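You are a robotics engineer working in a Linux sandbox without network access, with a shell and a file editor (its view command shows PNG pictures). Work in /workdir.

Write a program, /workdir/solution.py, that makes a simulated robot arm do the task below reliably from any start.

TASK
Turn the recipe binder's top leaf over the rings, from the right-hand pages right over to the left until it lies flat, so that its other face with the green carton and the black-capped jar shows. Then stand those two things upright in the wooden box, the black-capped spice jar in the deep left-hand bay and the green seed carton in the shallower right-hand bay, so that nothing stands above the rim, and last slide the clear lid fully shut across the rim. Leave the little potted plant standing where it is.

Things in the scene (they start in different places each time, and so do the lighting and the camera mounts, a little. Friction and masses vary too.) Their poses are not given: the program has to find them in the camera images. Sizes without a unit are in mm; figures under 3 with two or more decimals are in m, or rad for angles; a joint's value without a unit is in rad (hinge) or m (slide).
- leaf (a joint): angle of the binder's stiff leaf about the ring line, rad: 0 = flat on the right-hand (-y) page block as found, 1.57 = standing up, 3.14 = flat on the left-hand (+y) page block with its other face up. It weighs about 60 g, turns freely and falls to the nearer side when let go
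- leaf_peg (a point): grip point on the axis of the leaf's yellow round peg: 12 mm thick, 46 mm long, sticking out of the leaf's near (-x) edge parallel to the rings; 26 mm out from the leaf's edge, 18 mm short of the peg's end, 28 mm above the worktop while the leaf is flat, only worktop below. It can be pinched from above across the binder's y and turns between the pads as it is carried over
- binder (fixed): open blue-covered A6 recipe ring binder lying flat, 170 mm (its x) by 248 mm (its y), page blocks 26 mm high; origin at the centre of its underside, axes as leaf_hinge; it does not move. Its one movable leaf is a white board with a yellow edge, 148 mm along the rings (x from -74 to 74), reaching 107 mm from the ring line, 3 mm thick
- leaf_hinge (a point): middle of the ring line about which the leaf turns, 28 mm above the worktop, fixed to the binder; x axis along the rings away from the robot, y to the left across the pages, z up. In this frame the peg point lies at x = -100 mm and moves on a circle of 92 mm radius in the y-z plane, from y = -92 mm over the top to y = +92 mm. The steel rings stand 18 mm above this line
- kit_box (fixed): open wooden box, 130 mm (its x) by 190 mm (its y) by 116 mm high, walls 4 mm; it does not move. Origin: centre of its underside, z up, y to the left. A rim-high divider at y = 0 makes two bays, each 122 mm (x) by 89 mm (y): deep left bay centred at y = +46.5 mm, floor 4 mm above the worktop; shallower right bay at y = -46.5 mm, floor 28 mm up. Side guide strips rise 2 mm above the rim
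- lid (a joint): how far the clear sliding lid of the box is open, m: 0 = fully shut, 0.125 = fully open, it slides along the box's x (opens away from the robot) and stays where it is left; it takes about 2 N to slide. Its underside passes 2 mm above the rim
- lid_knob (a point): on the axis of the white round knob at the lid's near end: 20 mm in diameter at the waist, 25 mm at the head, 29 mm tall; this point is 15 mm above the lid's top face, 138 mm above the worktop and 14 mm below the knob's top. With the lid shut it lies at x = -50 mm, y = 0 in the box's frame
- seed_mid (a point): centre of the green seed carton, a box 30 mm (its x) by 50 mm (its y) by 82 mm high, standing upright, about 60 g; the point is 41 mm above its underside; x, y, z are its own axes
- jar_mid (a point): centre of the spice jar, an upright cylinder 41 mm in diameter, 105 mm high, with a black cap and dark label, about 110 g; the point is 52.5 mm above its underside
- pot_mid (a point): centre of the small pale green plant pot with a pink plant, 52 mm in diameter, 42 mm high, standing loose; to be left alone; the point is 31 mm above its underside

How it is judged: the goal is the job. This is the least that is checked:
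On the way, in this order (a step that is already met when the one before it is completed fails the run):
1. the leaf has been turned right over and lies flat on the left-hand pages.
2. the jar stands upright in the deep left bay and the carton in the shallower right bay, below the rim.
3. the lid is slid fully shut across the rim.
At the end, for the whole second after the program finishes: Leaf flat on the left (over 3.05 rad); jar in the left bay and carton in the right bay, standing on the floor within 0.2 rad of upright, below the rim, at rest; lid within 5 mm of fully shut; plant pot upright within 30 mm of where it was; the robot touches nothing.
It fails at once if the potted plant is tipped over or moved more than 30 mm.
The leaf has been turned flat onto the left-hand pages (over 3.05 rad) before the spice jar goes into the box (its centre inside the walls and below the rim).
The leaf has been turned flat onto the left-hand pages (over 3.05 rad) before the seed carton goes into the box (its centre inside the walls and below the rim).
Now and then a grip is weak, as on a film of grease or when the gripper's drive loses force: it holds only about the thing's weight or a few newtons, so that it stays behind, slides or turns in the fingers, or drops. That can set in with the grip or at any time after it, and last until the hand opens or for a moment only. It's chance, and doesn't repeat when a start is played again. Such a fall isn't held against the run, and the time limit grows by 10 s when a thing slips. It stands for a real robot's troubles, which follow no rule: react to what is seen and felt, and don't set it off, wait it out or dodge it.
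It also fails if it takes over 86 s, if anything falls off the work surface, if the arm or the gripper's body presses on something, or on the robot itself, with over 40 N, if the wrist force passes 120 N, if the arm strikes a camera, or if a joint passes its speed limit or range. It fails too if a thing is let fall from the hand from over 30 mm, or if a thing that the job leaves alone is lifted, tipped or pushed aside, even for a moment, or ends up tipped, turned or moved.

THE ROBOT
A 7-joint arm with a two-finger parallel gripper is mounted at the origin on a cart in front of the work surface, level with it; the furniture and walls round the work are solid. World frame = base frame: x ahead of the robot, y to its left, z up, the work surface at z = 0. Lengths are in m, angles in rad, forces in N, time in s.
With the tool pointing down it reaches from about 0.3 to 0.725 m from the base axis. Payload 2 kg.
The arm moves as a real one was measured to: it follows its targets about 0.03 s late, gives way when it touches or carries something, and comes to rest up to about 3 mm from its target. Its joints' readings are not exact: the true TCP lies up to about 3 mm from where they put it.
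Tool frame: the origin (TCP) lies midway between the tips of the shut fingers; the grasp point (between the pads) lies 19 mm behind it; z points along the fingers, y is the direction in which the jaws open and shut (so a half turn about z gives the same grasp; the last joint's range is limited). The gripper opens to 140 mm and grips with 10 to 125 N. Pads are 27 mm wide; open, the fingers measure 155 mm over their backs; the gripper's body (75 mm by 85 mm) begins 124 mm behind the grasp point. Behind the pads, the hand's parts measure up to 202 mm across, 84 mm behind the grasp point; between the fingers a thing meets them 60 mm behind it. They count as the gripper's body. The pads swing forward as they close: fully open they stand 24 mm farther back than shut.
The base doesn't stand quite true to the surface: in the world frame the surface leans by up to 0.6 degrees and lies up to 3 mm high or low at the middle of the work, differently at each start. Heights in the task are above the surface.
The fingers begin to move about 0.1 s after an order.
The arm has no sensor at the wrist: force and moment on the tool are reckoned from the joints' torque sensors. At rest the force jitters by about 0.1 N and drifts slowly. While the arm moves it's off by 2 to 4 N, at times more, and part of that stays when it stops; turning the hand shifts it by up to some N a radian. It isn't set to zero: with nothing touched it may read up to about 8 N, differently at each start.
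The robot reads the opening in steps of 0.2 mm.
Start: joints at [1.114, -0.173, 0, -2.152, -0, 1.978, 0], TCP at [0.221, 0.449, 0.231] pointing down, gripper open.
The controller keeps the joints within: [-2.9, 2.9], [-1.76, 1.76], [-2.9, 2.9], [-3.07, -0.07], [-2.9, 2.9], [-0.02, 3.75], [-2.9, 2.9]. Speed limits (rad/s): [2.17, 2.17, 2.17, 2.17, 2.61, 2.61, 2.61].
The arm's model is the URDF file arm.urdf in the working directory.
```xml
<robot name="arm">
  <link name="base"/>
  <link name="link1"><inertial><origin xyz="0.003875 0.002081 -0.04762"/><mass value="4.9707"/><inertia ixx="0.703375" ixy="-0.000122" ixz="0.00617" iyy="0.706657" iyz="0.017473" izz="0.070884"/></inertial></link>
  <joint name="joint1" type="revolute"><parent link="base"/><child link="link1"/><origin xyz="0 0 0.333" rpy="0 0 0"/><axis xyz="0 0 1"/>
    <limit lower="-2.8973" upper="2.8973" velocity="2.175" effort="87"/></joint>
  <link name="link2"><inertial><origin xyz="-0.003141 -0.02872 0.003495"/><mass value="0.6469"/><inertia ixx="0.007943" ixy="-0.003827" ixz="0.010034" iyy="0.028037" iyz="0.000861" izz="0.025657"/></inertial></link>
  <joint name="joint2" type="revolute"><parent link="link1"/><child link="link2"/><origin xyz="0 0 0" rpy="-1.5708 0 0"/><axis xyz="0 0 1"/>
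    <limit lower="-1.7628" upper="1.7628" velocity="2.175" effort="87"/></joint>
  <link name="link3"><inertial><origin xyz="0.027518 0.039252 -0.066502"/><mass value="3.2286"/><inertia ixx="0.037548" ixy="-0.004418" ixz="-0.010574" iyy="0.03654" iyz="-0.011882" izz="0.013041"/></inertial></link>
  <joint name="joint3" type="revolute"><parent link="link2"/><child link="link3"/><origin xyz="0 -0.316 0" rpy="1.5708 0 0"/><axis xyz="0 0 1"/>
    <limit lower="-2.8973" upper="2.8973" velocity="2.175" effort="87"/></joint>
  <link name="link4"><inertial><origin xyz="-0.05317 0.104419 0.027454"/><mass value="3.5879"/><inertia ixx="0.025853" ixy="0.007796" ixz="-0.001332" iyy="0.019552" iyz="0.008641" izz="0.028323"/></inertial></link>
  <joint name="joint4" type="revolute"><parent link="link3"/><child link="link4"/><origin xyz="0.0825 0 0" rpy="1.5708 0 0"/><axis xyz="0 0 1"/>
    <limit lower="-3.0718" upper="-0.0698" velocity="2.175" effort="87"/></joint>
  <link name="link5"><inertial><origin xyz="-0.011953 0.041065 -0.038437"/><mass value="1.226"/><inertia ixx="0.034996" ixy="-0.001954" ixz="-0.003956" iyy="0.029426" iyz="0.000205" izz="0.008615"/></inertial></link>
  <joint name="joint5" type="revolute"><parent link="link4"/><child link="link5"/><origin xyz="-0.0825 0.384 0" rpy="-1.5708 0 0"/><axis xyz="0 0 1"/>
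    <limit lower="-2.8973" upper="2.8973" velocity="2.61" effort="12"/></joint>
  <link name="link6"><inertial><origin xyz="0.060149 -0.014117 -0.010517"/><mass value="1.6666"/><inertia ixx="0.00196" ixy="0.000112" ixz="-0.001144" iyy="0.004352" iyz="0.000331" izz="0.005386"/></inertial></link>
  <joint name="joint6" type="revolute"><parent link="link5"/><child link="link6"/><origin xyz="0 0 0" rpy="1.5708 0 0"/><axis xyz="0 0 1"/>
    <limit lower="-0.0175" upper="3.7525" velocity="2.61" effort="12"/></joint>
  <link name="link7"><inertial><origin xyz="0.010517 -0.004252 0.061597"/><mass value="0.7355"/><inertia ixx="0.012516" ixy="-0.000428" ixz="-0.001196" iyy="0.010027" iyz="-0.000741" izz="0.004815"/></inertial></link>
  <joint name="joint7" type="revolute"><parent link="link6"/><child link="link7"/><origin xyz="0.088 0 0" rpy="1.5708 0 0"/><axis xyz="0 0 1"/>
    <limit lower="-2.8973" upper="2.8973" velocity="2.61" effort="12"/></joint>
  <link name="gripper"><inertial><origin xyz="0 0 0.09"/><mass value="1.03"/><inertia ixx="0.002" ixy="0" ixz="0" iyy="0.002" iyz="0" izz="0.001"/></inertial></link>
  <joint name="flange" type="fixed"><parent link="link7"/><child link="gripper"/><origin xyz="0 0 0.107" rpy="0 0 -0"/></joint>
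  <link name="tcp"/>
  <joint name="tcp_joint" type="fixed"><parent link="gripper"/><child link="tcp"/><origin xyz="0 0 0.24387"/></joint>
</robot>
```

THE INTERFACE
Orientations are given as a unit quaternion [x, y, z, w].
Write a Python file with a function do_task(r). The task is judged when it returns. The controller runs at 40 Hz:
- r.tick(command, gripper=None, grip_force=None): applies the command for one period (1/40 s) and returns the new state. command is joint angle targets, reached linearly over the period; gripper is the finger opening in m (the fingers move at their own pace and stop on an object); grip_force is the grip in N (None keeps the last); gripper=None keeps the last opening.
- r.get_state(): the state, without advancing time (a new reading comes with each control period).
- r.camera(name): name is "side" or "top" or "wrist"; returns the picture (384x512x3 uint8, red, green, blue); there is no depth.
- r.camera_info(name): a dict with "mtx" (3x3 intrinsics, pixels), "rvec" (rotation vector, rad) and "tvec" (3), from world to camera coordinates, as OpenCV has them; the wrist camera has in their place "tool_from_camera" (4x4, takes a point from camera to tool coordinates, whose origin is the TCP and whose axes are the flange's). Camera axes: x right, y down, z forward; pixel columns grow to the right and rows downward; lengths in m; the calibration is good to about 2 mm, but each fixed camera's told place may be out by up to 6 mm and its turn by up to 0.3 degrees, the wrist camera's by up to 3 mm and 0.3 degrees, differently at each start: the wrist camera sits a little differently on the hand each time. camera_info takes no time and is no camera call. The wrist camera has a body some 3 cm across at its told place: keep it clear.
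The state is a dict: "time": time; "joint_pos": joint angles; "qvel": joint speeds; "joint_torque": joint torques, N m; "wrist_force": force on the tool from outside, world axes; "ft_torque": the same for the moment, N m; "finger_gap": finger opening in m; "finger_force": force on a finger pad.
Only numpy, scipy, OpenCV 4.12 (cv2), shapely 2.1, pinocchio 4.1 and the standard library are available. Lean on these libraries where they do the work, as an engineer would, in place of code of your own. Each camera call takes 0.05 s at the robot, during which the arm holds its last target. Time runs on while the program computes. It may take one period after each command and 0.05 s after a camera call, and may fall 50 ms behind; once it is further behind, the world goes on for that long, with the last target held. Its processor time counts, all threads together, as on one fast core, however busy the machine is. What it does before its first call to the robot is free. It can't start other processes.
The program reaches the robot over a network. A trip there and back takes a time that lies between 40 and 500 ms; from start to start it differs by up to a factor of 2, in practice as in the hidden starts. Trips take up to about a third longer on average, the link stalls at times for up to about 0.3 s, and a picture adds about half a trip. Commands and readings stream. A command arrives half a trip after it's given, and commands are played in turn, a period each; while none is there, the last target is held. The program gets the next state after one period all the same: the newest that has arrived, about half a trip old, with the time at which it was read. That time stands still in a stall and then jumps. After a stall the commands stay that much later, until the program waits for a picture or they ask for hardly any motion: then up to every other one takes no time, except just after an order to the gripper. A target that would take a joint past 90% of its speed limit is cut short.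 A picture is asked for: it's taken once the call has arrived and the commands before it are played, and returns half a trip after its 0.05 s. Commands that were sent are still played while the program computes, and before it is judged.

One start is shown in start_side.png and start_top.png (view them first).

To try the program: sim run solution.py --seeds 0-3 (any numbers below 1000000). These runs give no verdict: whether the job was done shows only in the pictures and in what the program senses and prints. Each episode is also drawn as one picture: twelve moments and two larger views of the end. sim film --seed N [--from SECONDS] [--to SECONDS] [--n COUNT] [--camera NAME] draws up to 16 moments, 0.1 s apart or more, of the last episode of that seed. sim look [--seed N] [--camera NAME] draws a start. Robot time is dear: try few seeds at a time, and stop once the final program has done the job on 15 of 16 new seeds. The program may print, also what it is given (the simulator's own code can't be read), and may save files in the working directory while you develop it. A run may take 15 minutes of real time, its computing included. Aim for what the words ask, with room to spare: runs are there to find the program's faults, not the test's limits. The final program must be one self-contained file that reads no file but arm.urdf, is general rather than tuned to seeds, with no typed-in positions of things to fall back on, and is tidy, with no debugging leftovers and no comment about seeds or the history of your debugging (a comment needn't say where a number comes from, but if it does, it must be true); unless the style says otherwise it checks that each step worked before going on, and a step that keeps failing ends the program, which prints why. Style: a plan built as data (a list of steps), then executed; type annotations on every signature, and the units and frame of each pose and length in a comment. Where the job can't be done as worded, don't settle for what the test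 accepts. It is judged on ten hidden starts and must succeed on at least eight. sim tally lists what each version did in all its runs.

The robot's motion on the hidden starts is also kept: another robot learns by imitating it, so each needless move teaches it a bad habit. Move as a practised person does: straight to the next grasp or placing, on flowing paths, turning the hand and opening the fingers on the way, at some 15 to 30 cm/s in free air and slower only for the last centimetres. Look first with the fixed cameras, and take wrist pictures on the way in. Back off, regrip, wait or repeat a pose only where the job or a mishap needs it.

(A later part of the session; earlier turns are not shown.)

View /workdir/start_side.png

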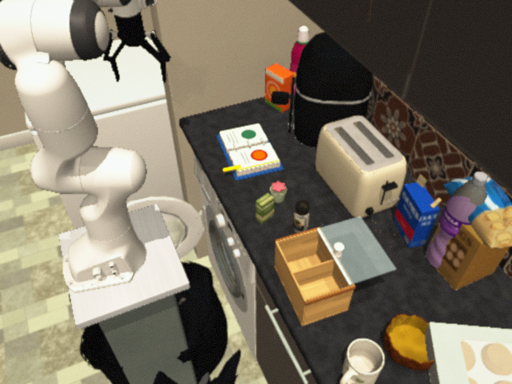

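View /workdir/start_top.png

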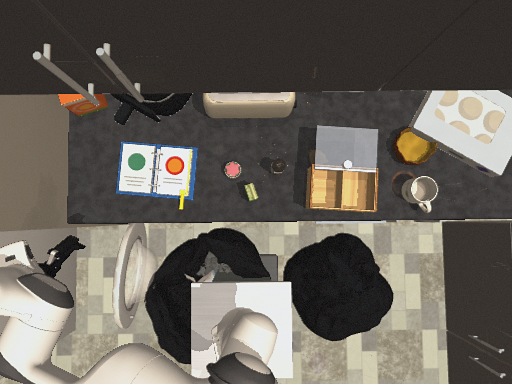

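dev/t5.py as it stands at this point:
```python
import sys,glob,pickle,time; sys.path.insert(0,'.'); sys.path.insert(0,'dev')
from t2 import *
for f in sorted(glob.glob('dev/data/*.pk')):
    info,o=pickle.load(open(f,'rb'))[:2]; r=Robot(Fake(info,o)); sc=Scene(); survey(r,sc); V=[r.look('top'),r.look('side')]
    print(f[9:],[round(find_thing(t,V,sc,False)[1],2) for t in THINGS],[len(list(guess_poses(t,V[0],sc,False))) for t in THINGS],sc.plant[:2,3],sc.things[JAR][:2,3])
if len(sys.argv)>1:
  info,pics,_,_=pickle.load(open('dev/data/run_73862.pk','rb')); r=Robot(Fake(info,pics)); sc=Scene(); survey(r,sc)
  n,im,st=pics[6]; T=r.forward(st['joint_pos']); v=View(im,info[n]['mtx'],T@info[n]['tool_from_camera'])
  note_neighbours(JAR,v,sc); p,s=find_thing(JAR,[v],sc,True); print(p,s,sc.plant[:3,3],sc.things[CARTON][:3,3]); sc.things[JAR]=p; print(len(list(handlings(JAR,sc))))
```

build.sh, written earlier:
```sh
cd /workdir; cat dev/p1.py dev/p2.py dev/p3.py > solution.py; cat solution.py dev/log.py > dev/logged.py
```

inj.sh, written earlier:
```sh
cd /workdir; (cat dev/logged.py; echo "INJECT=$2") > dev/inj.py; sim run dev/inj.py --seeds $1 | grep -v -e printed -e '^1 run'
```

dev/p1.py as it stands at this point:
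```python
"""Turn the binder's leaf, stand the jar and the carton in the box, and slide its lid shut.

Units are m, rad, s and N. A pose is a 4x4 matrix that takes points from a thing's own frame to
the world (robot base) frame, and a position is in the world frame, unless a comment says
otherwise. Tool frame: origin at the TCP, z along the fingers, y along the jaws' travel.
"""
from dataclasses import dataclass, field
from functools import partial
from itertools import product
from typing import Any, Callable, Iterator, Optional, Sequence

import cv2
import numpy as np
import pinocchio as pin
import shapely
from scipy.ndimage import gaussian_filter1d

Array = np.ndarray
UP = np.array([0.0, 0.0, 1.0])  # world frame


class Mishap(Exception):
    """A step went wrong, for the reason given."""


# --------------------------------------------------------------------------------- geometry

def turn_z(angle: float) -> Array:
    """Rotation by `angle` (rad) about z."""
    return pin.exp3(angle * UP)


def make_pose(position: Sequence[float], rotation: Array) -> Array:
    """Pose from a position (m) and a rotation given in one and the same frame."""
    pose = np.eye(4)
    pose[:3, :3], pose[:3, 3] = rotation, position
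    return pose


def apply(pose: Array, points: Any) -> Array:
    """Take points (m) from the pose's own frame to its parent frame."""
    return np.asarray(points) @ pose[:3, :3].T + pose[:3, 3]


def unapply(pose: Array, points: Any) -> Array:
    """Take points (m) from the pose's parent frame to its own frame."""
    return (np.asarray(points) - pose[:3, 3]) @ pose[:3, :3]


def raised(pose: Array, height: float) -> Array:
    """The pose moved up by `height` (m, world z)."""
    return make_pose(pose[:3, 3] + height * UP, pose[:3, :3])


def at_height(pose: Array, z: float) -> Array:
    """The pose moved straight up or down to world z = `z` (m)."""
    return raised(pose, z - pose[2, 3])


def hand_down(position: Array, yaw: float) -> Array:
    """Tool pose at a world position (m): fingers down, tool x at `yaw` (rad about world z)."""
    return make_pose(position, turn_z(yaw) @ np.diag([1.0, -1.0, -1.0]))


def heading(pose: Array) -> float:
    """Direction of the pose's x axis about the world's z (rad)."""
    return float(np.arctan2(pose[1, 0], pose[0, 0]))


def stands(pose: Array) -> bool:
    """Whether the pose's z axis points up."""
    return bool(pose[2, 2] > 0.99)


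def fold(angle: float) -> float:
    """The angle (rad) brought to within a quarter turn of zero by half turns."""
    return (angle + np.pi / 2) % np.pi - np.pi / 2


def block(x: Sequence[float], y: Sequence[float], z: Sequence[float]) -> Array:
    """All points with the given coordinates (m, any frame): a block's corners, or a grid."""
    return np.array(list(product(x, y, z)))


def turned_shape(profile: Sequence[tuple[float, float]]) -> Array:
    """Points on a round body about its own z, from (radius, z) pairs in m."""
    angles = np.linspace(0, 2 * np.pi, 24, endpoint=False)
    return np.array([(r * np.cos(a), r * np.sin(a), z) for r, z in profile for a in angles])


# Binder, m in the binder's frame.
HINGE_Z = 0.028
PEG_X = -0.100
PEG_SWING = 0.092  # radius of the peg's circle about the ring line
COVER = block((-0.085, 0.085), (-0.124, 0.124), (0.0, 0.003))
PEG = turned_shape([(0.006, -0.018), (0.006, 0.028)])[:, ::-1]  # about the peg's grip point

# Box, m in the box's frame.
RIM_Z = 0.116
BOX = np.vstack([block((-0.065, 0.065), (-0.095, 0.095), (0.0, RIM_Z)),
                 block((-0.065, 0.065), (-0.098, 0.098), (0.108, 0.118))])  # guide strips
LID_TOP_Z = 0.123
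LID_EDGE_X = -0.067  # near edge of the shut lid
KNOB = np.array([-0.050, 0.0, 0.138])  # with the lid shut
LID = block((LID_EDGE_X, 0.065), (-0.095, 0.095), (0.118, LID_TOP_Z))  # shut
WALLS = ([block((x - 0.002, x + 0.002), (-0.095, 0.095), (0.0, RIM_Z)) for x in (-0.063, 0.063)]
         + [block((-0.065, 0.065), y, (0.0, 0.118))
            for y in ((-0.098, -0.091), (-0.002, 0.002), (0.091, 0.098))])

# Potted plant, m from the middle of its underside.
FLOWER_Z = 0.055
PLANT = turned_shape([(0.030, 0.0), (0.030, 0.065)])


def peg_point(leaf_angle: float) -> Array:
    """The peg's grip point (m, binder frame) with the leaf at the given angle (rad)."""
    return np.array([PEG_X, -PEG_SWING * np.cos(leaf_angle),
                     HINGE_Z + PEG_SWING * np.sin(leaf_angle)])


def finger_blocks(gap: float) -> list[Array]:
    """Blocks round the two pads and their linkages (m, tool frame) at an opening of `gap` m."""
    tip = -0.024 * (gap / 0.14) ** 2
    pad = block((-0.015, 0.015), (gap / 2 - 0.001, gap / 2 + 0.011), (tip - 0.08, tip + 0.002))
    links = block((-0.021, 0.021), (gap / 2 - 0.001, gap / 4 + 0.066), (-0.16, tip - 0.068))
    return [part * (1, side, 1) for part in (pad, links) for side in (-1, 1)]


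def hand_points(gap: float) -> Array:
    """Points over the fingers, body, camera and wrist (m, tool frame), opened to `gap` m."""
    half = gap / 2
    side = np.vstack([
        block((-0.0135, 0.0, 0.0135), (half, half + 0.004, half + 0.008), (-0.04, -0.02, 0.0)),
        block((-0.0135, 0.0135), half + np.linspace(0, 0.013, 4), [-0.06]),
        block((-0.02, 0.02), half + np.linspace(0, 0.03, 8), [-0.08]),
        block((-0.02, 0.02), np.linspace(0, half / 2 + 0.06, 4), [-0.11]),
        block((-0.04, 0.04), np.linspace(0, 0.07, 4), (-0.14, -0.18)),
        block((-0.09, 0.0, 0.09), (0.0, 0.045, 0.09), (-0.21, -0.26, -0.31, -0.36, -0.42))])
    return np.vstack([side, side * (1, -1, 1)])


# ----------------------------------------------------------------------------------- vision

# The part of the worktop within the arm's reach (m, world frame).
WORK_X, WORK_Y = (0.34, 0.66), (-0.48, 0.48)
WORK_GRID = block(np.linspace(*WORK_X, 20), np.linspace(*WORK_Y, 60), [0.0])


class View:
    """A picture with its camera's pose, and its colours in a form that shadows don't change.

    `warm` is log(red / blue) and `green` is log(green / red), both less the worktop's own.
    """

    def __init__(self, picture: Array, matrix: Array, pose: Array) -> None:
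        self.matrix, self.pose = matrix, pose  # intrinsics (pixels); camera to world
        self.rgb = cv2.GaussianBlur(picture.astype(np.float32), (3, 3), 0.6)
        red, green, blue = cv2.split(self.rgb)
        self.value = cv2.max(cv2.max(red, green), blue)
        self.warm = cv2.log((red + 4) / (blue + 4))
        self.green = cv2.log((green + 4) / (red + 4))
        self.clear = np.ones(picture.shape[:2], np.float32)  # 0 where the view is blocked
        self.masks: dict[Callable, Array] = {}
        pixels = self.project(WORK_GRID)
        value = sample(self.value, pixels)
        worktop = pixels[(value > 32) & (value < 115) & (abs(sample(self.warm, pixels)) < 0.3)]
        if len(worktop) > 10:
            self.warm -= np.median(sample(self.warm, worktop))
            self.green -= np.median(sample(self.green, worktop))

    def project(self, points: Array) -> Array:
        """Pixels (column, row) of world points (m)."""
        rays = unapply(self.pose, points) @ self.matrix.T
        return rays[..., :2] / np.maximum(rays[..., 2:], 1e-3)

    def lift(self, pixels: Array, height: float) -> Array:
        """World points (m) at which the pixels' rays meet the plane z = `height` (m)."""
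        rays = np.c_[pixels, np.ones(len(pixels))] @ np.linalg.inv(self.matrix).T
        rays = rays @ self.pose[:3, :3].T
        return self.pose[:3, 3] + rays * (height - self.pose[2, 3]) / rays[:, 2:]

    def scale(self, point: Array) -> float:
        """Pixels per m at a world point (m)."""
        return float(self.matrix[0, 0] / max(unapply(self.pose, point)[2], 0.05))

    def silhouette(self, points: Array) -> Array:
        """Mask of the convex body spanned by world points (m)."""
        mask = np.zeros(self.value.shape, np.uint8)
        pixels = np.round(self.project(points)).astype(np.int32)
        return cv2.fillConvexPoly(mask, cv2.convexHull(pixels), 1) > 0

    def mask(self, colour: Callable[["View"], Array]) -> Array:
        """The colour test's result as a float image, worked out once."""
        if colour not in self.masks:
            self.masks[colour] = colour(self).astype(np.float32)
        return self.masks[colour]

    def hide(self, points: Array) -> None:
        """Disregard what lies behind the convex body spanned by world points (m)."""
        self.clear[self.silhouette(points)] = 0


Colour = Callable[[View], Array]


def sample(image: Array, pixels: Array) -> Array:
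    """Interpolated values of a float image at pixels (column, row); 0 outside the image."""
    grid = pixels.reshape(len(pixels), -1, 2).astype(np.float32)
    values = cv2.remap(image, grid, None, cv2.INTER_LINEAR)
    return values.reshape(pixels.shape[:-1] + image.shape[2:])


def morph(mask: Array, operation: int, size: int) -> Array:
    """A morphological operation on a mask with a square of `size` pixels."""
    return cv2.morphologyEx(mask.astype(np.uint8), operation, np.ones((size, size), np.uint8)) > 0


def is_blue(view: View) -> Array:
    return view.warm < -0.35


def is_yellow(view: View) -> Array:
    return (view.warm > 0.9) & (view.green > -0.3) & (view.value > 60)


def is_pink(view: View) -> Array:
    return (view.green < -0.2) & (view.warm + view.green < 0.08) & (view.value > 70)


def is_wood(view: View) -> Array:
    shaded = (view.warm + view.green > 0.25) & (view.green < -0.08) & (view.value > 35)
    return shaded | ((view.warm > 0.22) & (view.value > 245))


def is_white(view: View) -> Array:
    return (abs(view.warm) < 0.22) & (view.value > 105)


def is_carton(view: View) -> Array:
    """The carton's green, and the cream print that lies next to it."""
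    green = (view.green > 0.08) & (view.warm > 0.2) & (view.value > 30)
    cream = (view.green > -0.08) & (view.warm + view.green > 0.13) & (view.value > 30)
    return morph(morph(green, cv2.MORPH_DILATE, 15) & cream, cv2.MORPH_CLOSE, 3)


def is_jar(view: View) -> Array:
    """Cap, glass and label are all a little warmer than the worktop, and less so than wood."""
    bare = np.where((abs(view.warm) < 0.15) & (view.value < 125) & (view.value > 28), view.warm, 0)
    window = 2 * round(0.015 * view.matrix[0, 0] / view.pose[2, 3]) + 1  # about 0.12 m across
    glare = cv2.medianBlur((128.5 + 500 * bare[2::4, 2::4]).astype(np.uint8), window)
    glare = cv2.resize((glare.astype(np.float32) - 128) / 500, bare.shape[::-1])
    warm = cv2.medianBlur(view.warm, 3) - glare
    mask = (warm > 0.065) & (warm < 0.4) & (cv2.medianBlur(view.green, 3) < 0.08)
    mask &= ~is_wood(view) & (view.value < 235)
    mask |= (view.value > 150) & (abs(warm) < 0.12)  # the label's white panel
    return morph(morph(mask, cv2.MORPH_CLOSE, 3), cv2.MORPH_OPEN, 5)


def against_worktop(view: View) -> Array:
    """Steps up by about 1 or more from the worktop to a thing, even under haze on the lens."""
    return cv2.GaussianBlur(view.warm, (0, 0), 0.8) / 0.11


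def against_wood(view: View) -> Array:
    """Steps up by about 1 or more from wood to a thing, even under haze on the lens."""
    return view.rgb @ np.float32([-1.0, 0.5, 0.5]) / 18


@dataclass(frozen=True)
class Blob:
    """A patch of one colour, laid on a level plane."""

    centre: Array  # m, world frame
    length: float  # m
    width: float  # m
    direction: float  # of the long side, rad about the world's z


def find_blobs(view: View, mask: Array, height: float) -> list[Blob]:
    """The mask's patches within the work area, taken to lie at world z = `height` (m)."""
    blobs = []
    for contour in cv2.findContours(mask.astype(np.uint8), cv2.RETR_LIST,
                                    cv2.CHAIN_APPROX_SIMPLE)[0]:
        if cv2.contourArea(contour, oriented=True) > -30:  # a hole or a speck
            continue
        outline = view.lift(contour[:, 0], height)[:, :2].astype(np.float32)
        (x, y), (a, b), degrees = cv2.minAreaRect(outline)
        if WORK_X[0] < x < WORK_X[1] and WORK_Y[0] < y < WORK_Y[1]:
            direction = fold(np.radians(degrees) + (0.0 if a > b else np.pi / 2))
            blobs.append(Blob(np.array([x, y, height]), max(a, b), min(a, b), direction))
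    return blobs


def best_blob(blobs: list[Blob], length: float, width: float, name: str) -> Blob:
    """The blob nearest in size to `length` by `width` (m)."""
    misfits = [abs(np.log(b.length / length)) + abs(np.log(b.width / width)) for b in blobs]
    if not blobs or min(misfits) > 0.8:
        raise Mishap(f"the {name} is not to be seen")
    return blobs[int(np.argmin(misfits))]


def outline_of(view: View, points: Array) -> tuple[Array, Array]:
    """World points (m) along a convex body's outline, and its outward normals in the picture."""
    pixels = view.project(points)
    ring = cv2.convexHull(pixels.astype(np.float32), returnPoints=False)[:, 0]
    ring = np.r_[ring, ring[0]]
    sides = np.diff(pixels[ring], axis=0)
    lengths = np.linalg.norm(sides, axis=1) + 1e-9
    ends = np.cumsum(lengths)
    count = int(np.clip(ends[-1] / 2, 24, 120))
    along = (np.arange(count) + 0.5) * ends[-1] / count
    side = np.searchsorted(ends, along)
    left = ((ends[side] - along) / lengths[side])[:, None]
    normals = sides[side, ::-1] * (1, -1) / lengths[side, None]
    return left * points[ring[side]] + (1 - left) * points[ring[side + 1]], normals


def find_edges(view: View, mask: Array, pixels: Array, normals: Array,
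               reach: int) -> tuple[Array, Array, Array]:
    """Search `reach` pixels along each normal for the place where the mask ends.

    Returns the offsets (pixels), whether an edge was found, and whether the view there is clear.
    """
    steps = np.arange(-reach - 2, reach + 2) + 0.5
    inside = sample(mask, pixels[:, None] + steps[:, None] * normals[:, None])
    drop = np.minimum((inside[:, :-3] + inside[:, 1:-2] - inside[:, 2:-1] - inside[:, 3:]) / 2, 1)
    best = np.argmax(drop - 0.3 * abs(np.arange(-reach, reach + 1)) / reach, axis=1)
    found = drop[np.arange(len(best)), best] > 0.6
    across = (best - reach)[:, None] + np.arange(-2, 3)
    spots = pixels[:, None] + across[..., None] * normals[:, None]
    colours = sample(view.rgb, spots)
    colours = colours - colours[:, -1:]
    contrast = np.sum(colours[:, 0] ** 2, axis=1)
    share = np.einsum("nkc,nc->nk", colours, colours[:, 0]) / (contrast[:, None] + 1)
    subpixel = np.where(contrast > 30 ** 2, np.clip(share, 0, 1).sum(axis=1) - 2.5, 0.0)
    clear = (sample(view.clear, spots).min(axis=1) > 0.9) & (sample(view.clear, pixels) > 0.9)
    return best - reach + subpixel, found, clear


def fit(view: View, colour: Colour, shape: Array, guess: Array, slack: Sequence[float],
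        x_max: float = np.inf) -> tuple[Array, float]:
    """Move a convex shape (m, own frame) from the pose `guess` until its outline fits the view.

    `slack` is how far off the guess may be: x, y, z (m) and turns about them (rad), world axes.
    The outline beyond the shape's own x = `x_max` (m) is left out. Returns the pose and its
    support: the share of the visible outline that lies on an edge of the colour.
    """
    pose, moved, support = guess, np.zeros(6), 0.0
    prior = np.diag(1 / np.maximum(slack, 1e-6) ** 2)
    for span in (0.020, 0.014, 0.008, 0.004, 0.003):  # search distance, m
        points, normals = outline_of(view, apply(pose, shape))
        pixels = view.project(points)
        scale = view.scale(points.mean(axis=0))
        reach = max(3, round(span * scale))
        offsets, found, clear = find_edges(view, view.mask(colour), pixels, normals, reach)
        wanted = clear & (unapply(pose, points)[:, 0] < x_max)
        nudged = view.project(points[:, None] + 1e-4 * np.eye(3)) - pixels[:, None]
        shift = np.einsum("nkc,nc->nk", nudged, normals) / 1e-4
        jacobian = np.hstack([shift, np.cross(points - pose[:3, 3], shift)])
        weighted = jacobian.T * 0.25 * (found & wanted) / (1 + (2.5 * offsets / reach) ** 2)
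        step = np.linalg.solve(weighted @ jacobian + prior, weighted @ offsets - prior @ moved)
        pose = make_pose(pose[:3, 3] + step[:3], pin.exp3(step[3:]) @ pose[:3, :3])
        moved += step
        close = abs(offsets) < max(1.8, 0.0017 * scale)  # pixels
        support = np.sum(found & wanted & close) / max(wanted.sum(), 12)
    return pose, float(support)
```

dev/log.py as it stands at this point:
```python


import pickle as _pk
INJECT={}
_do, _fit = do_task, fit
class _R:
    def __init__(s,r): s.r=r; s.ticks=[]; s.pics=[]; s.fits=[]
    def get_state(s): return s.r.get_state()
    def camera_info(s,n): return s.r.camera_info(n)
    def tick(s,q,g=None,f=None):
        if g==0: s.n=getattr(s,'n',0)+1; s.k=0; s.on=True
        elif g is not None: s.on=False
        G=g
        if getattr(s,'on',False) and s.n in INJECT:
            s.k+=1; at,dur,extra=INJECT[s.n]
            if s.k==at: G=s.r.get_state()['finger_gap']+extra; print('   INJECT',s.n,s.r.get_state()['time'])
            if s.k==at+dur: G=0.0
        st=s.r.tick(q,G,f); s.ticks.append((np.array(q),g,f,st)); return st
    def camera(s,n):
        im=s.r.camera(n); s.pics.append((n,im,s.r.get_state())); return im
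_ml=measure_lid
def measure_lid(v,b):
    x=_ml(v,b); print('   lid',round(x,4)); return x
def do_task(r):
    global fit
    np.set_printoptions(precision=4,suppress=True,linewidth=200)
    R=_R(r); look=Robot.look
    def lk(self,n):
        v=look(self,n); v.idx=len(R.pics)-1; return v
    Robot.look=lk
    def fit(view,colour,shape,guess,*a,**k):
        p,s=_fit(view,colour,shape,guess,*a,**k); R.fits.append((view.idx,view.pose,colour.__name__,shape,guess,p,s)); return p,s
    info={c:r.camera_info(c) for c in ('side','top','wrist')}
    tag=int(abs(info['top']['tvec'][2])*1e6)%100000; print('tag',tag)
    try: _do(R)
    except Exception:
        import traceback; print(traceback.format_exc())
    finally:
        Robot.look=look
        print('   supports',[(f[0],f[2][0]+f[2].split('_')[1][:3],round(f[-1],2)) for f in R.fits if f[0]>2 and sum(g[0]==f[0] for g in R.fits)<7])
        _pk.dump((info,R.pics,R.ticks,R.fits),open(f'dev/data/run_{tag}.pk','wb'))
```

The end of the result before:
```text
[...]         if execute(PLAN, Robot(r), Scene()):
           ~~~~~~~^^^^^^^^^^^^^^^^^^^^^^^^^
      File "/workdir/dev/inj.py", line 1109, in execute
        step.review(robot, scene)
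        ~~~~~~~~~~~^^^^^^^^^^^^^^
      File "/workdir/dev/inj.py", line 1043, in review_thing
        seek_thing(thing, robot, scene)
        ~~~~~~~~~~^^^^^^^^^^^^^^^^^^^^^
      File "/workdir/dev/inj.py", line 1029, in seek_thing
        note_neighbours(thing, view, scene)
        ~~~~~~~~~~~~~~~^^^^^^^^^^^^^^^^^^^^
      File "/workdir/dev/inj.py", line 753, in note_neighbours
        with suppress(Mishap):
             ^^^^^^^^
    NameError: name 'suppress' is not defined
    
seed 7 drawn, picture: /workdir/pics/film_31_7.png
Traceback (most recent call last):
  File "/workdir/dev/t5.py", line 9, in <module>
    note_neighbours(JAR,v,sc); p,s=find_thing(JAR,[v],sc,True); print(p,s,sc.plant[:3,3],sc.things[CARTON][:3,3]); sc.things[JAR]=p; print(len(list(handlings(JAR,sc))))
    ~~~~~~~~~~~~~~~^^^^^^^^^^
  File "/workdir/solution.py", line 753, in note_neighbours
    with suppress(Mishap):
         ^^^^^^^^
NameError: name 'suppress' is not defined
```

```bash
cd /workdir; sed -i 's/^from dataclasses/from contextlib import suppress\nfrom dataclasses/' dev/p1.py; sh dev/build.sh; python3 dev/t5.py x > dev/o5.txt && tail -6 dev/o5.txt && { sh dev/inj.sh 13 "{2:(36,16,0.006)}"| grep -v supports; sh dev/inj.sh 7 "{2:(44,16,0.006)}"| grep -v supports; }
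```

```text
survey_94576.pk [np.float64(0.93), np.float64(0.95)] [1, 1] [ 0.4381 -0.0284] [0.5113 0.0232]
[[-0.      0.945  -0.327   0.468 ]
 [-0.     -0.327  -0.945  -0.0627]
 [-1.     -0.      0.      0.0205]
 [ 0.      0.      0.      1.    ]] 0.7678571428571429 [ 0.4312 -0.0392  0.    ] [ 0.5005 -0.1219  0.041 ]
0
seed 13: ran (32.07 s, 0.46 s of it while the program computed)
  peaks (forces smoothed over 0.04 s; joint_speed as a share of its limit): {'wrist_N': 12.96, 'joint_speed': 0.38}
    tag 5149
       lid 0.1277
      0.4 s  survey the worktop: done
      6.5 s  turn the leaf: done
       INJECT 2 11.075
     11.8 s  stow the jar: the jar slipped from the fingers
     18.8 s  stow the jar: done
     25.9 s  stow the carton: done
       lid 0.1239
       lid 0.0003
     30.7 s  shut the lid: done
    The job is done.
seed 13 drawn, picture: /workdir/pics/film_32_13.png
seed 7: ran (33.67 s, 0.69 s of it while the program computed)
  peaks (forces smoothed over 0.04 s; joint_speed as a share of its limit): {'wrist_N': 13.72, 'joint_speed': 0.35}
    tag 90912
       lid 0.1259
      0.4 s  survey the worktop: done
      6.3 s  turn the leaf: done
       INJECT 2 10.6833
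     11.4 s  stow the jar: the jar slipped from the fingers
     20.5 s  stow the jar: done
     27.4 s  stow the carton: done
       lid 0.1218
       lid -0.0002
     32.3 s  shut the lid: done
    The job is done.
seed 7 drawn, picture: /workdir/pics/film_33_7.png
```

```bash
cd /workdir; python3 - <<'E'
s=open('dev/log.py').read()
s=s.replace("            if s.k==at: G","            if extra is None:\n                st=dict(s.r.tick(q,g,f))\n                if s.k>=at: st['finger_force']=2.0\n                s.ticks.append((np.array(q),g,f,st)); return st\n            if s.k==at: G")
open('dev/log.py','w').write(s)
E
sh dev/build.sh; sh dev/inj.sh 3 "{2:(43,16,0.006)}"| grep -v supports; sh dev/inj.sh 8 "{2:(30,0,None),3:(41,16,0.006)}"| grep -v supports
```

```bash
cd /workdir; awk 'length>100{print FILENAME":"FNR}' dev/p?.py; cat dev/p3.py
```

```text
seed 3: ran (61.26 s, 2.22 s of it while the program computed)
  peaks (forces smoothed over 0.04 s; joint_speed as a share of its limit): {'wrist_N': 14.54, 'joint_speed': 0.56}
    tag 11819
       lid 0.1201
      0.6 s  survey the worktop: done
      6.9 s  turn the leaf: done
       INJECT 2 11.2583
     12.0 s  stow the jar: the jar slipped from the fingers
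     46.7 s  stow the jar: done
     54.7 s  stow the carton: done
       lid 0.1209
       lid 0.0
     59.8 s  shut the lid: done
    The job is done.
seed 3 drawn, picture: /workdir/pics/film_34_3.png
seed 8: ran (64.32 s, 3.34 s of it while the program computed)
  peaks (forces smoothed over 0.04 s; joint_speed as a share of its limit): {'wrist_N': 15.17, 'joint_speed': 0.62}
    tag 2717
       lid 0.111
      0.4 s  survey the worktop: done
      6.4 s  turn the leaf: done
     11.9 s  stow the jar: the grip went weak, so the jar was set down again
       INJECT 3 14.775
     15.5 s  stow the jar: the jar slipped from the fingers
     19.7 s  stow the jar: the jar is not where it should be
     51.1 s  stow the jar: done
     58.0 s  stow the carton: done
       lid 0.1107
       lid 0.0006
     62.9 s  shut the lid: done
    The job is done.
seed 8 drawn, picture: /workdir/pics/film_35_8.png
```

```text
dev/p3.py:75
dev/p3.py:411
dev/p3.py:442


# ------------------------------------------------------------------------------------ scene

# Slack of a fit: x, y, z (m) and turns about them (rad), world axes.
SLIDING = (0.02, 0.02, 0.0, 0.0, 0.0, 0.2)
SLIDING_AND_HEIGHT = (0.02, 0.02, 0.004, 0.0, 0.0, 0.05)
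MIN_SUPPORT = 0.55  # share of a thing's outline that has to be found
GOOD_SUPPORT = 0.72  # share that leaves no doubt
BOX_IN_SIGHT = 0.035  # m, box x beyond which the open lid covers the box's outline
BINDER_IN_SIGHT = -0.04  # m, binder x beyond which the hand covers the binder's outline


@dataclass(frozen=True, eq=False)
class Thing:
    """Something to be stowed. Its own frame lies at its centre, z up when it stands."""

    name: str
    colour: Colour
    shape: Array  # m, own frame
    size: tuple[float, float, float]  # m along its own x, y, z
    is_round: bool
    dark_z: float  # m, own z at which its side is darker than at -z; tells its ends apart
    bay: Array  # middle of its bay's floor, m, box frame


JAR = Thing("jar", is_jar, turned_shape([(0.0205, -0.0525), (0.0205, 0.025), (0.0187, 0.0525)]),
            (0.041, 0.041, 0.105), True, 0.040, np.array([0.0, 0.0465, 0.004]))
CARTON = Thing("carton", is_carton, block((-0.015, 0.015), (-0.025, 0.025), (-0.041, 0.041)),
               (0.030, 0.050, 0.082), False, 0.015, np.array([0.0, -0.0465, 0.028]))
THINGS = (JAR, CARTON)


@dataclass
class Scene:
    """What the cameras have shown so far. Poses are in m, world frame."""

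    binder: Array = field(init=False)
    box: Array = field(init=False)
    plant: Array = field(init=False)
    lid_open: float = field(init=False)  # m along the box's x
    things: dict[Thing, Array] = field(default_factory=dict)  # without any whose pose is in doubt
    surveyed: bool = False
    leaf_turned: bool = False

    def bay_owner(self, point: Array) -> Optional[Thing]:
        """The thing over whose bay a world point (m) lies, if any."""
        local = unapply(self.box, point)
        return next((t for t in THINGS if np.all(abs(local - t.bay)[:2] < (0.061, 0.0465))), None)

    def floor_z(self, point: Array) -> float:
        """World z (m) of the worktop or the bay's floor under a world point (m)."""
        owner = self.bay_owner(point)
        if owner is not None:
            return float(self.box[2, 3] + owner.bay[2])
        to_box, to_binder = (np.linalg.norm(point - p[:3, 3]) for p in (self.box, self.binder))
        return float(np.average([self.box[2, 3], self.binder[2, 3]], weights=[to_binder, to_box]))

    def set_down(self, thing: Thing, pose: Array) -> Array:
        """The thing's pose moved up or down until it rests on the worktop or a bay's floor."""
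        return raised(pose, self.floor_z(pose[:3, 3]) - apply(pose, thing.shape)[:, 2].min())

    def is_stowed(self, thing: Thing) -> bool:
        pose = self.things.get(thing)
        return pose is not None and stands(pose) and self.bay_owner(pose[:3, 3]) is thing

    def clearance(self, points: Array, but: Thing) -> Array:
        """Distance (m) from each world point (m) to all that stands about, `but` one thing."""
        bodies = [apply(self.box, wall) for wall in WALLS]
        bodies += [apply(self.box, LID + (self.lid_open, 0, 0)), apply(self.plant, PLANT),
                   apply(self.box, KNOB + (self.lid_open, 0, 0) + turned_shape([(0.013, 0.014)])),
                   apply(self.binder, COVER + HINGE_Z * UP)]
        bodies += [apply(pose, t.shape) for t, pose in self.things.items() if t is not but]
        spots = shapely.points(points[:, :2])
        beside = [shapely.distance(shapely.multipoints(b[:, :2]).convex_hull, spots) for b in bodies]
        above = [np.maximum(points[:, 2] - b[:, 2].max(), 0) for b in bodies]
        return np.hypot(beside, above).min(axis=0)


def find_binder(top: View) -> Array:
    """The binder's pose, from its blue cover."""
    blobs = find_blobs(top, morph(is_blue(top), cv2.MORPH_CLOSE, 9), 0.0)
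    cover = best_blob(blobs, 0.248, 0.170, "binder")
    guess = make_pose(cover.centre, turn_z(fold(cover.direction + np.pi / 2)))
    return fit(top, is_blue, COVER, guess, SLIDING)[0]


def find_plant(view: View) -> Array:
    """The potted plant's pose, from its pink flower seen from above."""
    blobs = find_blobs(view, morph(is_pink(view), cv2.MORPH_OPEN, 3), FLOWER_Z)
    return make_pose(best_blob(blobs, 0.04, 0.04, "plant").centre - FLOWER_Z * UP, np.eye(3))


def find_peg(view: View, binder: Array, leaf_angle: float) -> Optional[Array]:
    """How far (m, world axes) the peg lies from its place at `leaf_angle` (rad), if it is there."""
    guess = binder @ make_pose(peg_point(leaf_angle), np.eye(3))
    pose, support = fit(view, is_yellow, PEG, guess, (0.01, 0.01, 0, 0, 0, 0), x_max=0.015)
    offset = pose[:3, 3] - guess[:3, 3]
    return offset if support > 0.6 and np.linalg.norm(offset) < 0.01 else None


def find_box(views: Sequence[View]) -> Array:
    """The box's pose, fitted where a box would cover the most wood in all the views."""
    spots = block(np.arange(*WORK_X, 0.01), np.arange(*WORK_Y, 0.01), [0.0])
    inside = block((-0.055, -0.01, 0.035), (-0.085, -0.03, 0.03, 0.085), (0.01, 0.11))  # box frame
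    wood = sum(sample(view.mask(is_wood), view.project(spots[:, None] + inside)).mean(axis=1)
               for view in views)
    centre = spots[wood >= 0.95 * wood.max()].mean(axis=0)
    fits = [fit(view, is_wood, BOX, make_pose(centre, turn_z(yaw)), SLIDING, BOX_IN_SIGHT)
            for view in views for yaw in (-0.15, 0.15)]
    good = [pose for pose, support in fits if support > 0.7]
    if not good:
        raise Mishap("the box is not to be seen")
    mean = np.mean(good, axis=0)
    return make_pose(mean[:3, 3], turn_z(heading(mean)))


def measure_lid(view: View, box: Array) -> float:
    """How far the lid stands open (m), from where the wood ends at its white near edge."""
    stride = 0.0005  # m
    along = np.arange(-0.085, 0.08, stride)  # m, box x
    lines = block(along, np.linspace(-0.085, 0.085, 35), [LID_TOP_Z - 0.004])
    pixels = view.project(apply(box, lines)).reshape(len(along), -1, 2)
    white, wood = (sample(view.mask(colour) * view.clear, pixels) for colour in (is_white, is_wood))
    lap = int(np.ceil(2 / view.scale(box[:3, 3] + RIM_Z * UP) / stride))  # two pixels
    votes = np.sum(wood[:-2 * lap] * white[2 * lap:], axis=1)
    if votes.max() < 3:
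        raise Mishap("the lid's edge is not to be seen")
    peak = votes * (abs(np.arange(len(votes)) - np.argmax(votes)) <= 2 * lap)
    return float(np.average(along[lap:-lap], weights=peak ** 2) - LID_EDGE_X)


def refit_box(view: View, scene: Scene) -> None:
    """Improve the box's pose from a wrist view, if that shows its outline well."""
    box, support = fit(view, is_wood, BOX, scene.box, SLIDING_AND_HEIGHT, BOX_IN_SIGHT)
    if support > 0.6:
        scene.box = box


def fit_thing(thing: Thing, view: View, scene: Scene, guess: Array) -> tuple[Array, float]:
    """The thing's pose near `guess` and its support, by colour or by contrast with its ground."""
    contrast = against_worktop if scene.bay_owner(guess[:3, 3]) is None else against_wood
    return max((fit(view, colour, thing.shape, guess, SLIDING)
                for colour in (thing.colour, contrast)), key=lambda result: result[1])


def guess_poses(thing: Thing, view: View, scene: Scene, fallen: bool) -> Iterator[Array]:
    """Poses worth trying: on blobs of its colour and, if it may have fallen, all over the bays."""
    mask = view.mask(thing.colour) * view.clear > 0
    for body in (apply(scene.binder, COVER), apply(scene.plant, PLANT), apply(scene.box, BOX),
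                 apply(scene.box, LID + (scene.lid_open, 0, 0))):
        mask &= ~view.silhouette(body)
    if thing is not CARTON:
        mask &= ~morph(view.mask(is_carton), cv2.MORPH_DILATE, 3)
    standing = turn_z(np.pi / 2)  # this and `lying` have the longer level side along the world's x
    lying = [pin.exp3(np.array([0, np.pi / 2, 0])) @ turn_z(roll)
             for roll in ([0.0] if thing.is_round else [0.0, np.pi / 2])]
    for rest in [standing] + (lying if fallen else []):
        sure = not fallen or (thing.is_round and rest is standing)
        places = [(blob.centre, blob.direction)
                  for blob in find_blobs(view, mask, 0.6 * abs(rest[2]) @ thing.size)
                  if blob.width > 0.02 and blob.length < 0.2]
        if fallen and rest is standing:
            spots = block((-0.035, -0.005, 0.025), (-0.06, -0.033, 0.033, 0.06), [0.0])  # box frame
            places += [(spot, heading(scene.box)) for spot in apply(scene.box, spots)]
        for (centre, yaw), twist in product(places, [0.0] if sure else [0.0, -0.7, 0.7, np.pi / 2]):
            yield scene.set_down(thing, make_pose(centre, turn_z(yaw + twist) @ rest))


def tell_ends(thing: Thing, view: View, pose: Array) -> Array:
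    """The lying thing's pose, turned end for end if its markings call for that."""
    axis, across = pose[:3, 2], np.cross(UP, pose[:3, 2])
    face = at_height(pose, apply(pose, thing.shape)[:, 2].max())[:3, 3]
    patch = block(thing.dark_z + np.linspace(-0.004, 0.004, 5), np.linspace(-0.01, 0.01, 9), [0.0])
    top, bottom = (sample(view.value, view.project(face + patch @ [end, across, UP])).mean()
                   for end in (axis, -axis))
    return pose if top < bottom else make_pose(pose[:3, 3], turn_z(np.pi) @ pose[:3, :3])


def find_thing(thing: Thing, views: Sequence[View], scene: Scene,
               fallen: bool) -> tuple[Array, float]:
    """The thing's likeliest pose in the first view, which is from above, and its mean support."""
    others = [pose[:2, 3] for other, pose in scene.things.items() if other is not thing]
    best, best_score = np.eye(4), 0.0
    for guess in guess_poses(thing, views[0], scene, fallen):
        pose, support = fit_thing(thing, views[0], scene, guess)
        if support < 0.4 or any(np.linalg.norm(pose[:2, 3] - spot) < 0.025 for spot in others):
            continue
        fits = [fit_thing(thing, view, scene, pose) for view in views]
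        score = np.mean([support for _, support in fits])
        if score > best_score:
            best, best_score = fits[0][0], score
    return best if stands(best) else tell_ends(thing, views[0], best), best_score


def note_neighbours(thing: Thing, view: View, scene: Scene) -> None:
    """Update whatever a falling thing may have knocked, as far as the view from above shows it."""
    with suppress(Mishap):
        plant = find_plant(view)
        if np.linalg.norm(plant - scene.plant) < 0.03:
            scene.plant = plant
    for other in THINGS:
        if other is not thing and not scene.is_stowed(other):
            pose, support = find_thing(other, [view], scene, fallen=True)
            if support > GOOD_SUPPORT:
                scene.things[other] = pose


def confirm_thing(thing: Thing, view: View, scene: Scene, expected: Array) -> None:
    """Note the thing's exact pose, which has to be near the pose `expected`."""
    scene.things.pop(thing, None)
    pose, support = fit_thing(thing, view, scene, scene.set_down(thing, expected))
    if support < MIN_SUPPORT:
        raise Mishap(f"the {thing.name} is not where it should be")
    scene.things[thing] = pose


# ------------------------------------------------------------------------------------ steps

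LIGHT_GRIP, FIRM_GRIP = 15.0, 30.0  # N
WEAK_SHARE = 0.4  # a grip is weak with less than this share of the force ordered
GRIP_DEPTHS = (0.045, 0.025)  # m from a thing's top down to the fingertips: usual, in tight spots
OVER_THINGS_Z = 0.135  # m, world z at which the fingertips pass over all that stands about
OVER_BOX_Z = 0.170  # m, world z at which they pass over the box and its knob


def fly_to(robot: Robot, goal: Array, gap: float, clear_z: float) -> None:
    """Rise to world z = `clear_z` (m) and sweep on to a tool pose, opening to `gap` (m)."""
    if np.allclose(robot.target(), goal, atol=0.001):
        return
    way = [Waypoint(goal, gap=gap)]
    if robot.target()[2, 3] < clear_z - 0.005:
        way.insert(0, Waypoint(at_height(robot.target(), clear_z), rounding=0.045))
    robot.move(way)


def take_hold(robot: Robot, name: str, width: float, force: float) -> Watch:
    """Grip something `width` m thick with `force` N; returns a watch that fires if it is lost."""
    gap = robot.grip(force)
    if abs(gap - width) <= 0.007 and robot.state["finger_force"] < WEAK_SHARE * force:
        print(f"The grip on the {name} feels weak: gripping again.")
        robot.release(width + 0.012)
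        gap = robot.grip(force)
    if abs(gap - width) > 0.007:
        robot.release(width + 0.02)
        raise Mishap(f"the fingers shut to {1000 * gap:.0f} mm, not on the {name}")
    return lambda state: state["finger_gap"] < (gap / 2 if state["finger_force"] else gap - 0.005)


def pushed(robot: Robot, direction: Array, force: float) -> Watch:
    """A watch that fires once the force along a world direction has risen by `force` N."""
    resting = np.array(robot.state["wrist_force"])
    return lambda state: (state["wrist_force"] - resting) @ direction > force


def survey(robot: Robot, scene: Scene) -> None:
    """Find everything with the fixed cameras."""
    top, side = robot.look("top"), robot.look("side")
    scene.binder = find_binder(top)
    scene.box = find_box([top, side])
    scene.lid_open = measure_lid(top, scene.box)
    robot.centre_wrist_camera()
    scene.plant = find_plant(top)
    for thing in (CARTON, JAR):
        pose, support = find_thing(thing, [top, side], scene, fallen=False)
        if support < MIN_SUPPORT:
            raise Mishap(f"the {thing.name} is not to be seen")
        scene.things[thing] = pose
    scene.surveyed = True


def over_binder(scene: Scene, point: Array) -> Array:
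    """Tool pose with the TCP at a point (m, binder frame) and the jaws across the rings."""
    return hand_down(apply(scene.binder, point), heading(scene.binder))


def turn_leaf(robot: Robot, scene: Scene) -> None:
    """Pinch the peg and carry it round the ring line."""
    def pinch(leaf_angle: float) -> Array:
        """Tool pose at a leaf angle (rad); the peg rolls a little towards the tips on its way."""
        depth = 0.017 - 0.003 * np.sin(leaf_angle)  # m from the peg's axis down to the tips
        return over_binder(scene, peg_point(leaf_angle) - (0.002, 0.0, depth))

    fly_to(robot, over_binder(scene, peg_point(0.0) + (0.005, 0.02, 0.08)), 0.08, 0.1)
    view = robot.look("wrist")
    scene.binder = fit(view, is_blue, COVER, scene.binder, SLIDING_AND_HEIGHT, BINDER_IN_SIGHT)[0]
    offset = find_peg(view, scene.binder, 0.0)
    if offset is None:
        raise Mishap("the peg is not to be seen on the right")
    scene.binder[:3, 3] += offset
    robot.move([Waypoint(raised(pinch(0.0), 0.035), MEDIUM, gap=0.04), Waypoint(pinch(0.0), 0.1)])
    lost = take_hold(robot, "peg", 0.012, LIGHT_GRIP)
    angles = np.linspace(0.0, np.pi - 0.02, 25)[1:]
    held = robot.move([Waypoint(pinch(a), 0.18 if a < 2.9 else 0.08) for a in angles], lost)
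    robot.release(0.032)
    if not held:
        raise Mishap("the peg slipped from the fingers")
    scene.leaf_turned = find_peg(robot.look("wrist"), scene.binder, np.pi) is not None
    if not scene.leaf_turned:
        raise Mishap("the leaf does not lie flat on the left")


def review_leaf(robot: Robot, scene: Scene) -> None:
    """See which way the leaf has fallen."""
    fly_to(robot, over_binder(scene, np.array([PEG_X, -0.03, 0.15])), 0.08, 0.15)
    scene.leaf_turned = find_peg(robot.look("wrist"), scene.binder, np.pi) is not None


def choose_grasp(thing: Thing, scene: Scene) -> tuple[Array, float]:
    """Tool pose for taking the standing thing from above, and its width (m) between the pads."""
    pose = scene.things[thing]
    if thing.is_round:
        options = [(heading(scene.box) + turn, thing.size[0])
                   for turn in (0.0, 0.5, -0.5, 1.0, -1.0, np.pi / 2)]
    else:
        options = [(fold(heading(pose) + np.pi / 2), thing.size[0]),
                   (fold(heading(pose)), thing.size[1])]
    for margin, depth, (yaw, width) in product((0.008, 0.001), GRIP_DEPTHS, options):  # m, rad
        hand = hand_down(pose[:3, 3] + (thing.size[2] / 2 - depth) * UP, yaw)
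        if scene.clearance(apply(hand, hand_points(width + 0.02)), thing).min() > margin:
            return hand, width
    raise Mishap(f"there is no room for the fingers round the {thing.name}")


def reach_for(thing: Thing, robot: Robot, scene: Scene) -> tuple[Array, float]:
    """Bring the open fingers round the standing thing; returns the tool pose and its width (m)."""
    hand, width = choose_grasp(thing, scene)
    leave_z, arrive_z = (OVER_THINGS_Z if scene.bay_owner(pose[:3, 3]) is None else OVER_BOX_Z
                         for pose in (robot.target(), hand))
    fly_to(robot, at_height(hand, arrive_z + 0.01), width + 0.035, leave_z)
    confirm_thing(thing, robot.look("wrist"), scene, scene.things[thing])
    hand, width = choose_grasp(thing, scene)
    robot.move([Waypoint(raised(hand, 0.055), MEDIUM, gap=width + 0.02), Waypoint(hand, MEDIUM)])
    return hand, width


def lower(robot: Robot, goal: Array, lost: Watch) -> bool:
    """Lower what is held until it lands, at about the tool pose `goal`; False if it is lost."""
    landed = pushed(robot, UP, 8.0)

    def stop(state: State) -> bool:
        return landed(state) or lost(state)

    height = robot.target()[2, 3] - goal[2, 3]  # m
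    touch = Waypoint(raised(goal, -0.006), SLOW)
    way = [Waypoint(raised(goal, height - 0.025), MEDIUM)] if height > 0.05 else []
    way += [Waypoint(raised(goal, 0.012), 0.2)] if height > 0.015 else []
    robot.move(way + [touch], stop)
    if robot.target()[2, 3] > goal[2, 3] + 0.008 and not lost(robot.state):
        robot.move([touch], stop)  # ends at once unless it only brushed something
    return not lost(robot.state)


def stow(thing: Thing, robot: Robot, scene: Scene) -> None:
    """Take the thing from above and stand it in its bay."""
    if not stands(scene.things[thing]):
        raise Mishap(f"the {thing.name} has been knocked over")
    hand, width = reach_for(thing, robot, scene)
    in_hand = np.linalg.inv(hand) @ scene.things.pop(thing)  # its pose in the tool frame
    hang = in_hand[2, 3] + thing.size[2] / 2  # m from the fingertips down to its underside
    carry_z = RIM_Z + 0.03 + hang  # m, world z of the TCP

    def placing() -> Array:
        """Tool pose with the thing on the floor, midway between the near wall and the lid."""
        x = (-0.061 + min(LID_EDGE_X + scene.lid_open, 0.061)) / 2  # m, box frame
        return hand_down(apply(scene.box, thing.bay + (x, 0.0, hang)), heading(scene.box))

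    def weak_in_lift(state: State) -> bool:
        lifting = np.linalg.norm((robot.target() - hand)[:2, 3]) < 0.03
        return lifting and state["finger_force"] < WEAK_SHARE * FIRM_GRIP

    lost = take_hold(robot, thing.name, width, FIRM_GRIP)
    if not robot.move([Waypoint(at_height(hand, carry_z), rounding=0.06),
                       Waypoint(at_height(placing(), carry_z))],
                      lambda state: lost(state) or weak_in_lift(state)):
        if robot.state["finger_gap"] > width - 0.006 and lower(robot, hand, lost):
            robot.release(width + 0.02)
            scene.things[thing] = hand @ in_hand
            raise Mishap(f"the grip went weak, so the {thing.name} was set down again")
        raise Mishap(f"the {thing.name} slipped from the fingers")
    view = robot.look("wrist")
    view.hide(apply(robot.tool() @ in_hand, 1.1 * thing.shape))
    refit_box(view, scene)
    if not lower(robot, placing(), lost):
        raise Mishap(f"the {thing.name} slipped from the fingers over its bay")
    robot.release(width + 0.016)
    confirm_thing(thing, robot.look("wrist"), scene, placing() @ in_hand)


def handlings(thing: Thing, scene: Scene) -> Iterator[tuple[Array, Array, float]]:
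    """Ways to handle a lying thing: tool poses to take it and to put it down, and its width (m).

    First come those that stand it up, by taking it with the hand leaning over its top end and
    swinging through a quarter turn. Then come those that only lay it where there is room for that.
    """
    pose = scene.things[thing]
    centre, axis = pose[:3, 3], pose[:3, 2]
    across = np.cross(UP, axis)
    width = float(np.ptp(apply(pose, thing.shape) @ across))
    outline = hand_points(width + 0.016)
    spots = block(np.arange(WORK_X[0] + 0.07, WORK_X[1] - 0.1, 0.035),
                  centre[1] + np.arange(-0.21, 0.22, 0.035), [0.0])
    spots = spots[(spots[:, 1] > scene.box[1, 3]) & (spots[:, 1] < scene.binder[1, 3])]
    room = scene.clearance(spots, thing) - 0.1 * np.linalg.norm(spots - centre, axis=1)
    spots = spots[np.argsort(-room)[:3]]
    # The hand's lean (rad from upright) and its shift towards the thing's top end (m).
    grasps = [(0.75, 0.005), (0.5, 0.005)] + [(0.0, d) for d in (0.0, -0.02, 0.02, -0.035, 0.035)]
    for (lean, shift), side in product(grasps, (1, -1)):
        forward = -np.cos(lean) * UP - np.sin(lean) * axis
        take = make_pose(centre + shift * axis,
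                         np.column_stack([np.cross(side * across, forward), side * across, forward]))
        take = at_height(take, scene.floor_z(centre) + 0.007 + 0.0135 * np.sin(lean))
        if scene.clearance(apply(take, outline), thing).min() < 0.002:
            continue
        swing = pin.exp3(-np.pi / 2 * across) if lean else np.eye(3)
        bearings = (-1.6, -1.0, 1.0, 1.6) if lean else (1.6, 2.1)  # for `axis`, rad about world z
        turns = [turn_z(bearing - np.arctan2(axis[1], axis[0])) for bearing in bearings]
        for turn, spot in product(sorted(turns, key=np.trace, reverse=True), spots):
            goal = scene.set_down(thing, make_pose(spot, turn @ swing @ pose[:3, :3]))
            put = goal @ np.linalg.inv(pose) @ take
            if all(wrist_is_safe(hand) for hand in (take, put)):
                points = np.vstack([apply(put, outline), apply(goal, thing.shape)])
                if scene.clearance(points, thing).min() > 0.012:
                    yield take, put, width


def wrist_is_safe(hand: Array) -> bool:
    """Whether a tool pose keeps the wrist off the wall cupboards, the worktop and the base."""
    x, y, z = apply(hand, (0.0, 0.0, -0.35))  # m, world frame
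    return x < 0.57 and z > 0.18 and np.hypot(x, y) > 0.3


def lookout(scene: Scene, y: float) -> Array:
    """Tool pose at world y = `y` (m) from which the wrist camera sees the bays and the worktop."""
    return hand_down(np.array([scene.box[0, 3] + 0.07, y, 0.2]), heading(scene.box))


def right_thing(thing: Thing, robot: Robot, scene: Scene) -> None:
    """Stand a lying thing up or, failing that, lay it where it can be stood up."""
    for take, put, width in handlings(thing, scene):
        backed_off = put @ make_pose((0.0, 0.0, -0.06), np.eye(3))
        fetch = [Waypoint(at_height(take, OVER_THINGS_Z), gap=width + 0.016), Waypoint(take, MEDIUM)]
        carry = [Waypoint(at_height(take, OVER_BOX_Z)), Waypoint(at_height(put, OVER_BOX_Z)),
                 Waypoint(raised(put, 0.012), MEDIUM), Waypoint(raised(put, -0.002), SLOW)]
        leave = [Waypoint(backed_off, MEDIUM, 0.02), Waypoint(at_height(backed_off, OVER_BOX_Z)),
                 Waypoint(lookout(scene, put[1, 3]), gap=0.14)]
        try:
            track = robot.joints[None]
            for way in (fetch, carry, leave):
                track = np.vstack([track, robot.solve(track[-1], way)[0]])
        except Mishap:
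            continue
        if not all(wrist_is_safe(robot.forward(joints)) for joints in track[::4]):
            continue
        del scene.things[thing]
        robot.move(fetch)
        if not robot.move(carry, take_hold(robot, thing.name, width, FIRM_GRIP)):
            raise Mishap(f"the {thing.name} slipped from the fingers")
        robot.release(width + 0.016)
        robot.move(leave)
        return
    raise Mishap(f"the {thing.name} has fallen over where the hand can't take it")


def seek_thing(thing: Thing, robot: Robot, scene: Scene) -> None:
    """Find a thing that has been let go, from over the worktop or the box, the nearer first."""
    here, box_y = robot.target()[1, 3], scene.box[1, 3]  # m, world y
    places = sorted([max(here, box_y + 0.13), box_y], key=lambda y: abs(y - here))
    best = MIN_SUPPORT
    for y in places:
        fly_to(robot, lookout(scene, y), 0.14, OVER_BOX_Z)
        robot.release(0.14)
        view = robot.look("wrist")
        note_neighbours(thing, view, scene)
        pose, support = find_thing(thing, [view], scene, fallen=True)
        if support > best:
            scene.things[thing], best = pose, support
        if best > GOOD_SUPPORT:
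            break
    if thing not in scene.things:
        raise Mishap(f"the {thing.name} is neither to be seen on the worktop nor standing in a bay")


def review_thing(thing: Thing, robot: Robot, scene: Scene) -> None:
    """See what has become of the thing, and stand it up if it has fallen over."""
    for handled in range(3):
        if thing not in scene.things:
            seek_thing(thing, robot, scene)
        if stands(scene.things[thing]):
            return
        if handled < 2:
            right_thing(thing, robot, scene)
    raise Mishap(f"the {thing.name} won't stand up")


def at_knob(scene: Scene, opening: float) -> Array:
    """Tool pose for holding the knob with the lid `opening` m open."""
    return hand_down(apply(scene.box, KNOB + (opening, 0.0, -0.003)), heading(scene.box))


def shut_lid(robot: Robot, scene: Scene) -> None:
    """Make sure that both things stand in their bays, then draw the lid up to its stop."""
    fly_to(robot, raised(at_knob(scene, scene.lid_open), 0.042), 0.055, OVER_BOX_Z)
    view = robot.look("wrist")
    if scene.lid_open > 0.095:
        refit_box(view, scene)
        for thing in THINGS:
            confirm_thing(thing, view, scene, scene.things[thing])
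    scene.lid_open = measure_lid(view, scene.box)
    robot.move([Waypoint(at_knob(scene, scene.lid_open), 0.12)])
    lost = take_hold(robot, "knob", 0.024, LIGHT_GRIP)
    stopped = pushed(robot, scene.box[:3, 0], 13.0)
    way = [Waypoint(at_knob(scene, -0.010), SLOW)]
    if scene.lid_open > 0.01:
        way.insert(0, Waypoint(at_knob(scene, 0.008), MEDIUM))
    robot.move(way, lambda state: stopped(state) or lost(state))
    robot.release(0.05)
    robot.move([Waypoint(raised(robot.target(), 0.05))])
    scene.lid_open = measure_lid(robot.look("wrist"), scene.box)


# ------------------------------------------------------------------------------------- plan

Action = Callable[[Robot, Scene], None]


@dataclass(frozen=True)
class Step:
    name: str
    act: Action  # ends by observing its outcome
    done: Callable[[Scene], bool]
    review: Optional[Action] = None  # looks afresh before another try


PLAN = [
    Step("survey the worktop", survey, lambda scene: scene.surveyed),
    Step("turn the leaf", turn_leaf, lambda scene: scene.leaf_turned, review_leaf),
    Step("stow the jar", partial(stow, JAR), lambda scene: scene.is_stowed(JAR),
         partial(review_thing, JAR)),
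    Step("stow the carton", partial(stow, CARTON), lambda scene: scene.is_stowed(CARTON),
         partial(review_thing, CARTON)),
    Step("shut the lid", shut_lid, lambda scene: scene.lid_open < 0.003),  # m
]
TRIES = 4


def execute(plan: Sequence[Step], robot: Robot, scene: Scene) -> bool:
    """Work on the first step that is not done, until all are or one has used up its tries."""
    tries = dict.fromkeys(plan, 0)
    while step := next((s for s in plan if not s.done(scene)), None):
        tries[step] += 1
        try:
            if tries[step] > 1 and step.review is not None:
                step.review(robot, scene)
            if not step.done(scene):
                step.act(robot, scene)
            if not step.done(scene):
                raise Mishap("the camera shows that it is not done")
            print(f"{robot.state['time']:5.1f} s  {step.name}: done")
        except Mishap as mishap:
            print(f"{robot.state['time']:5.1f} s  {step.name}: {mishap}")
            if tries[step] >= TRIES:
                print(f"Giving up after {TRIES} tries to {step.name}: {mishap}.")
                return False
    return True


def do_task(r: Any) -> None:
    if execute(PLAN, Robot(r), Scene()):
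        print("The job is done.")
```

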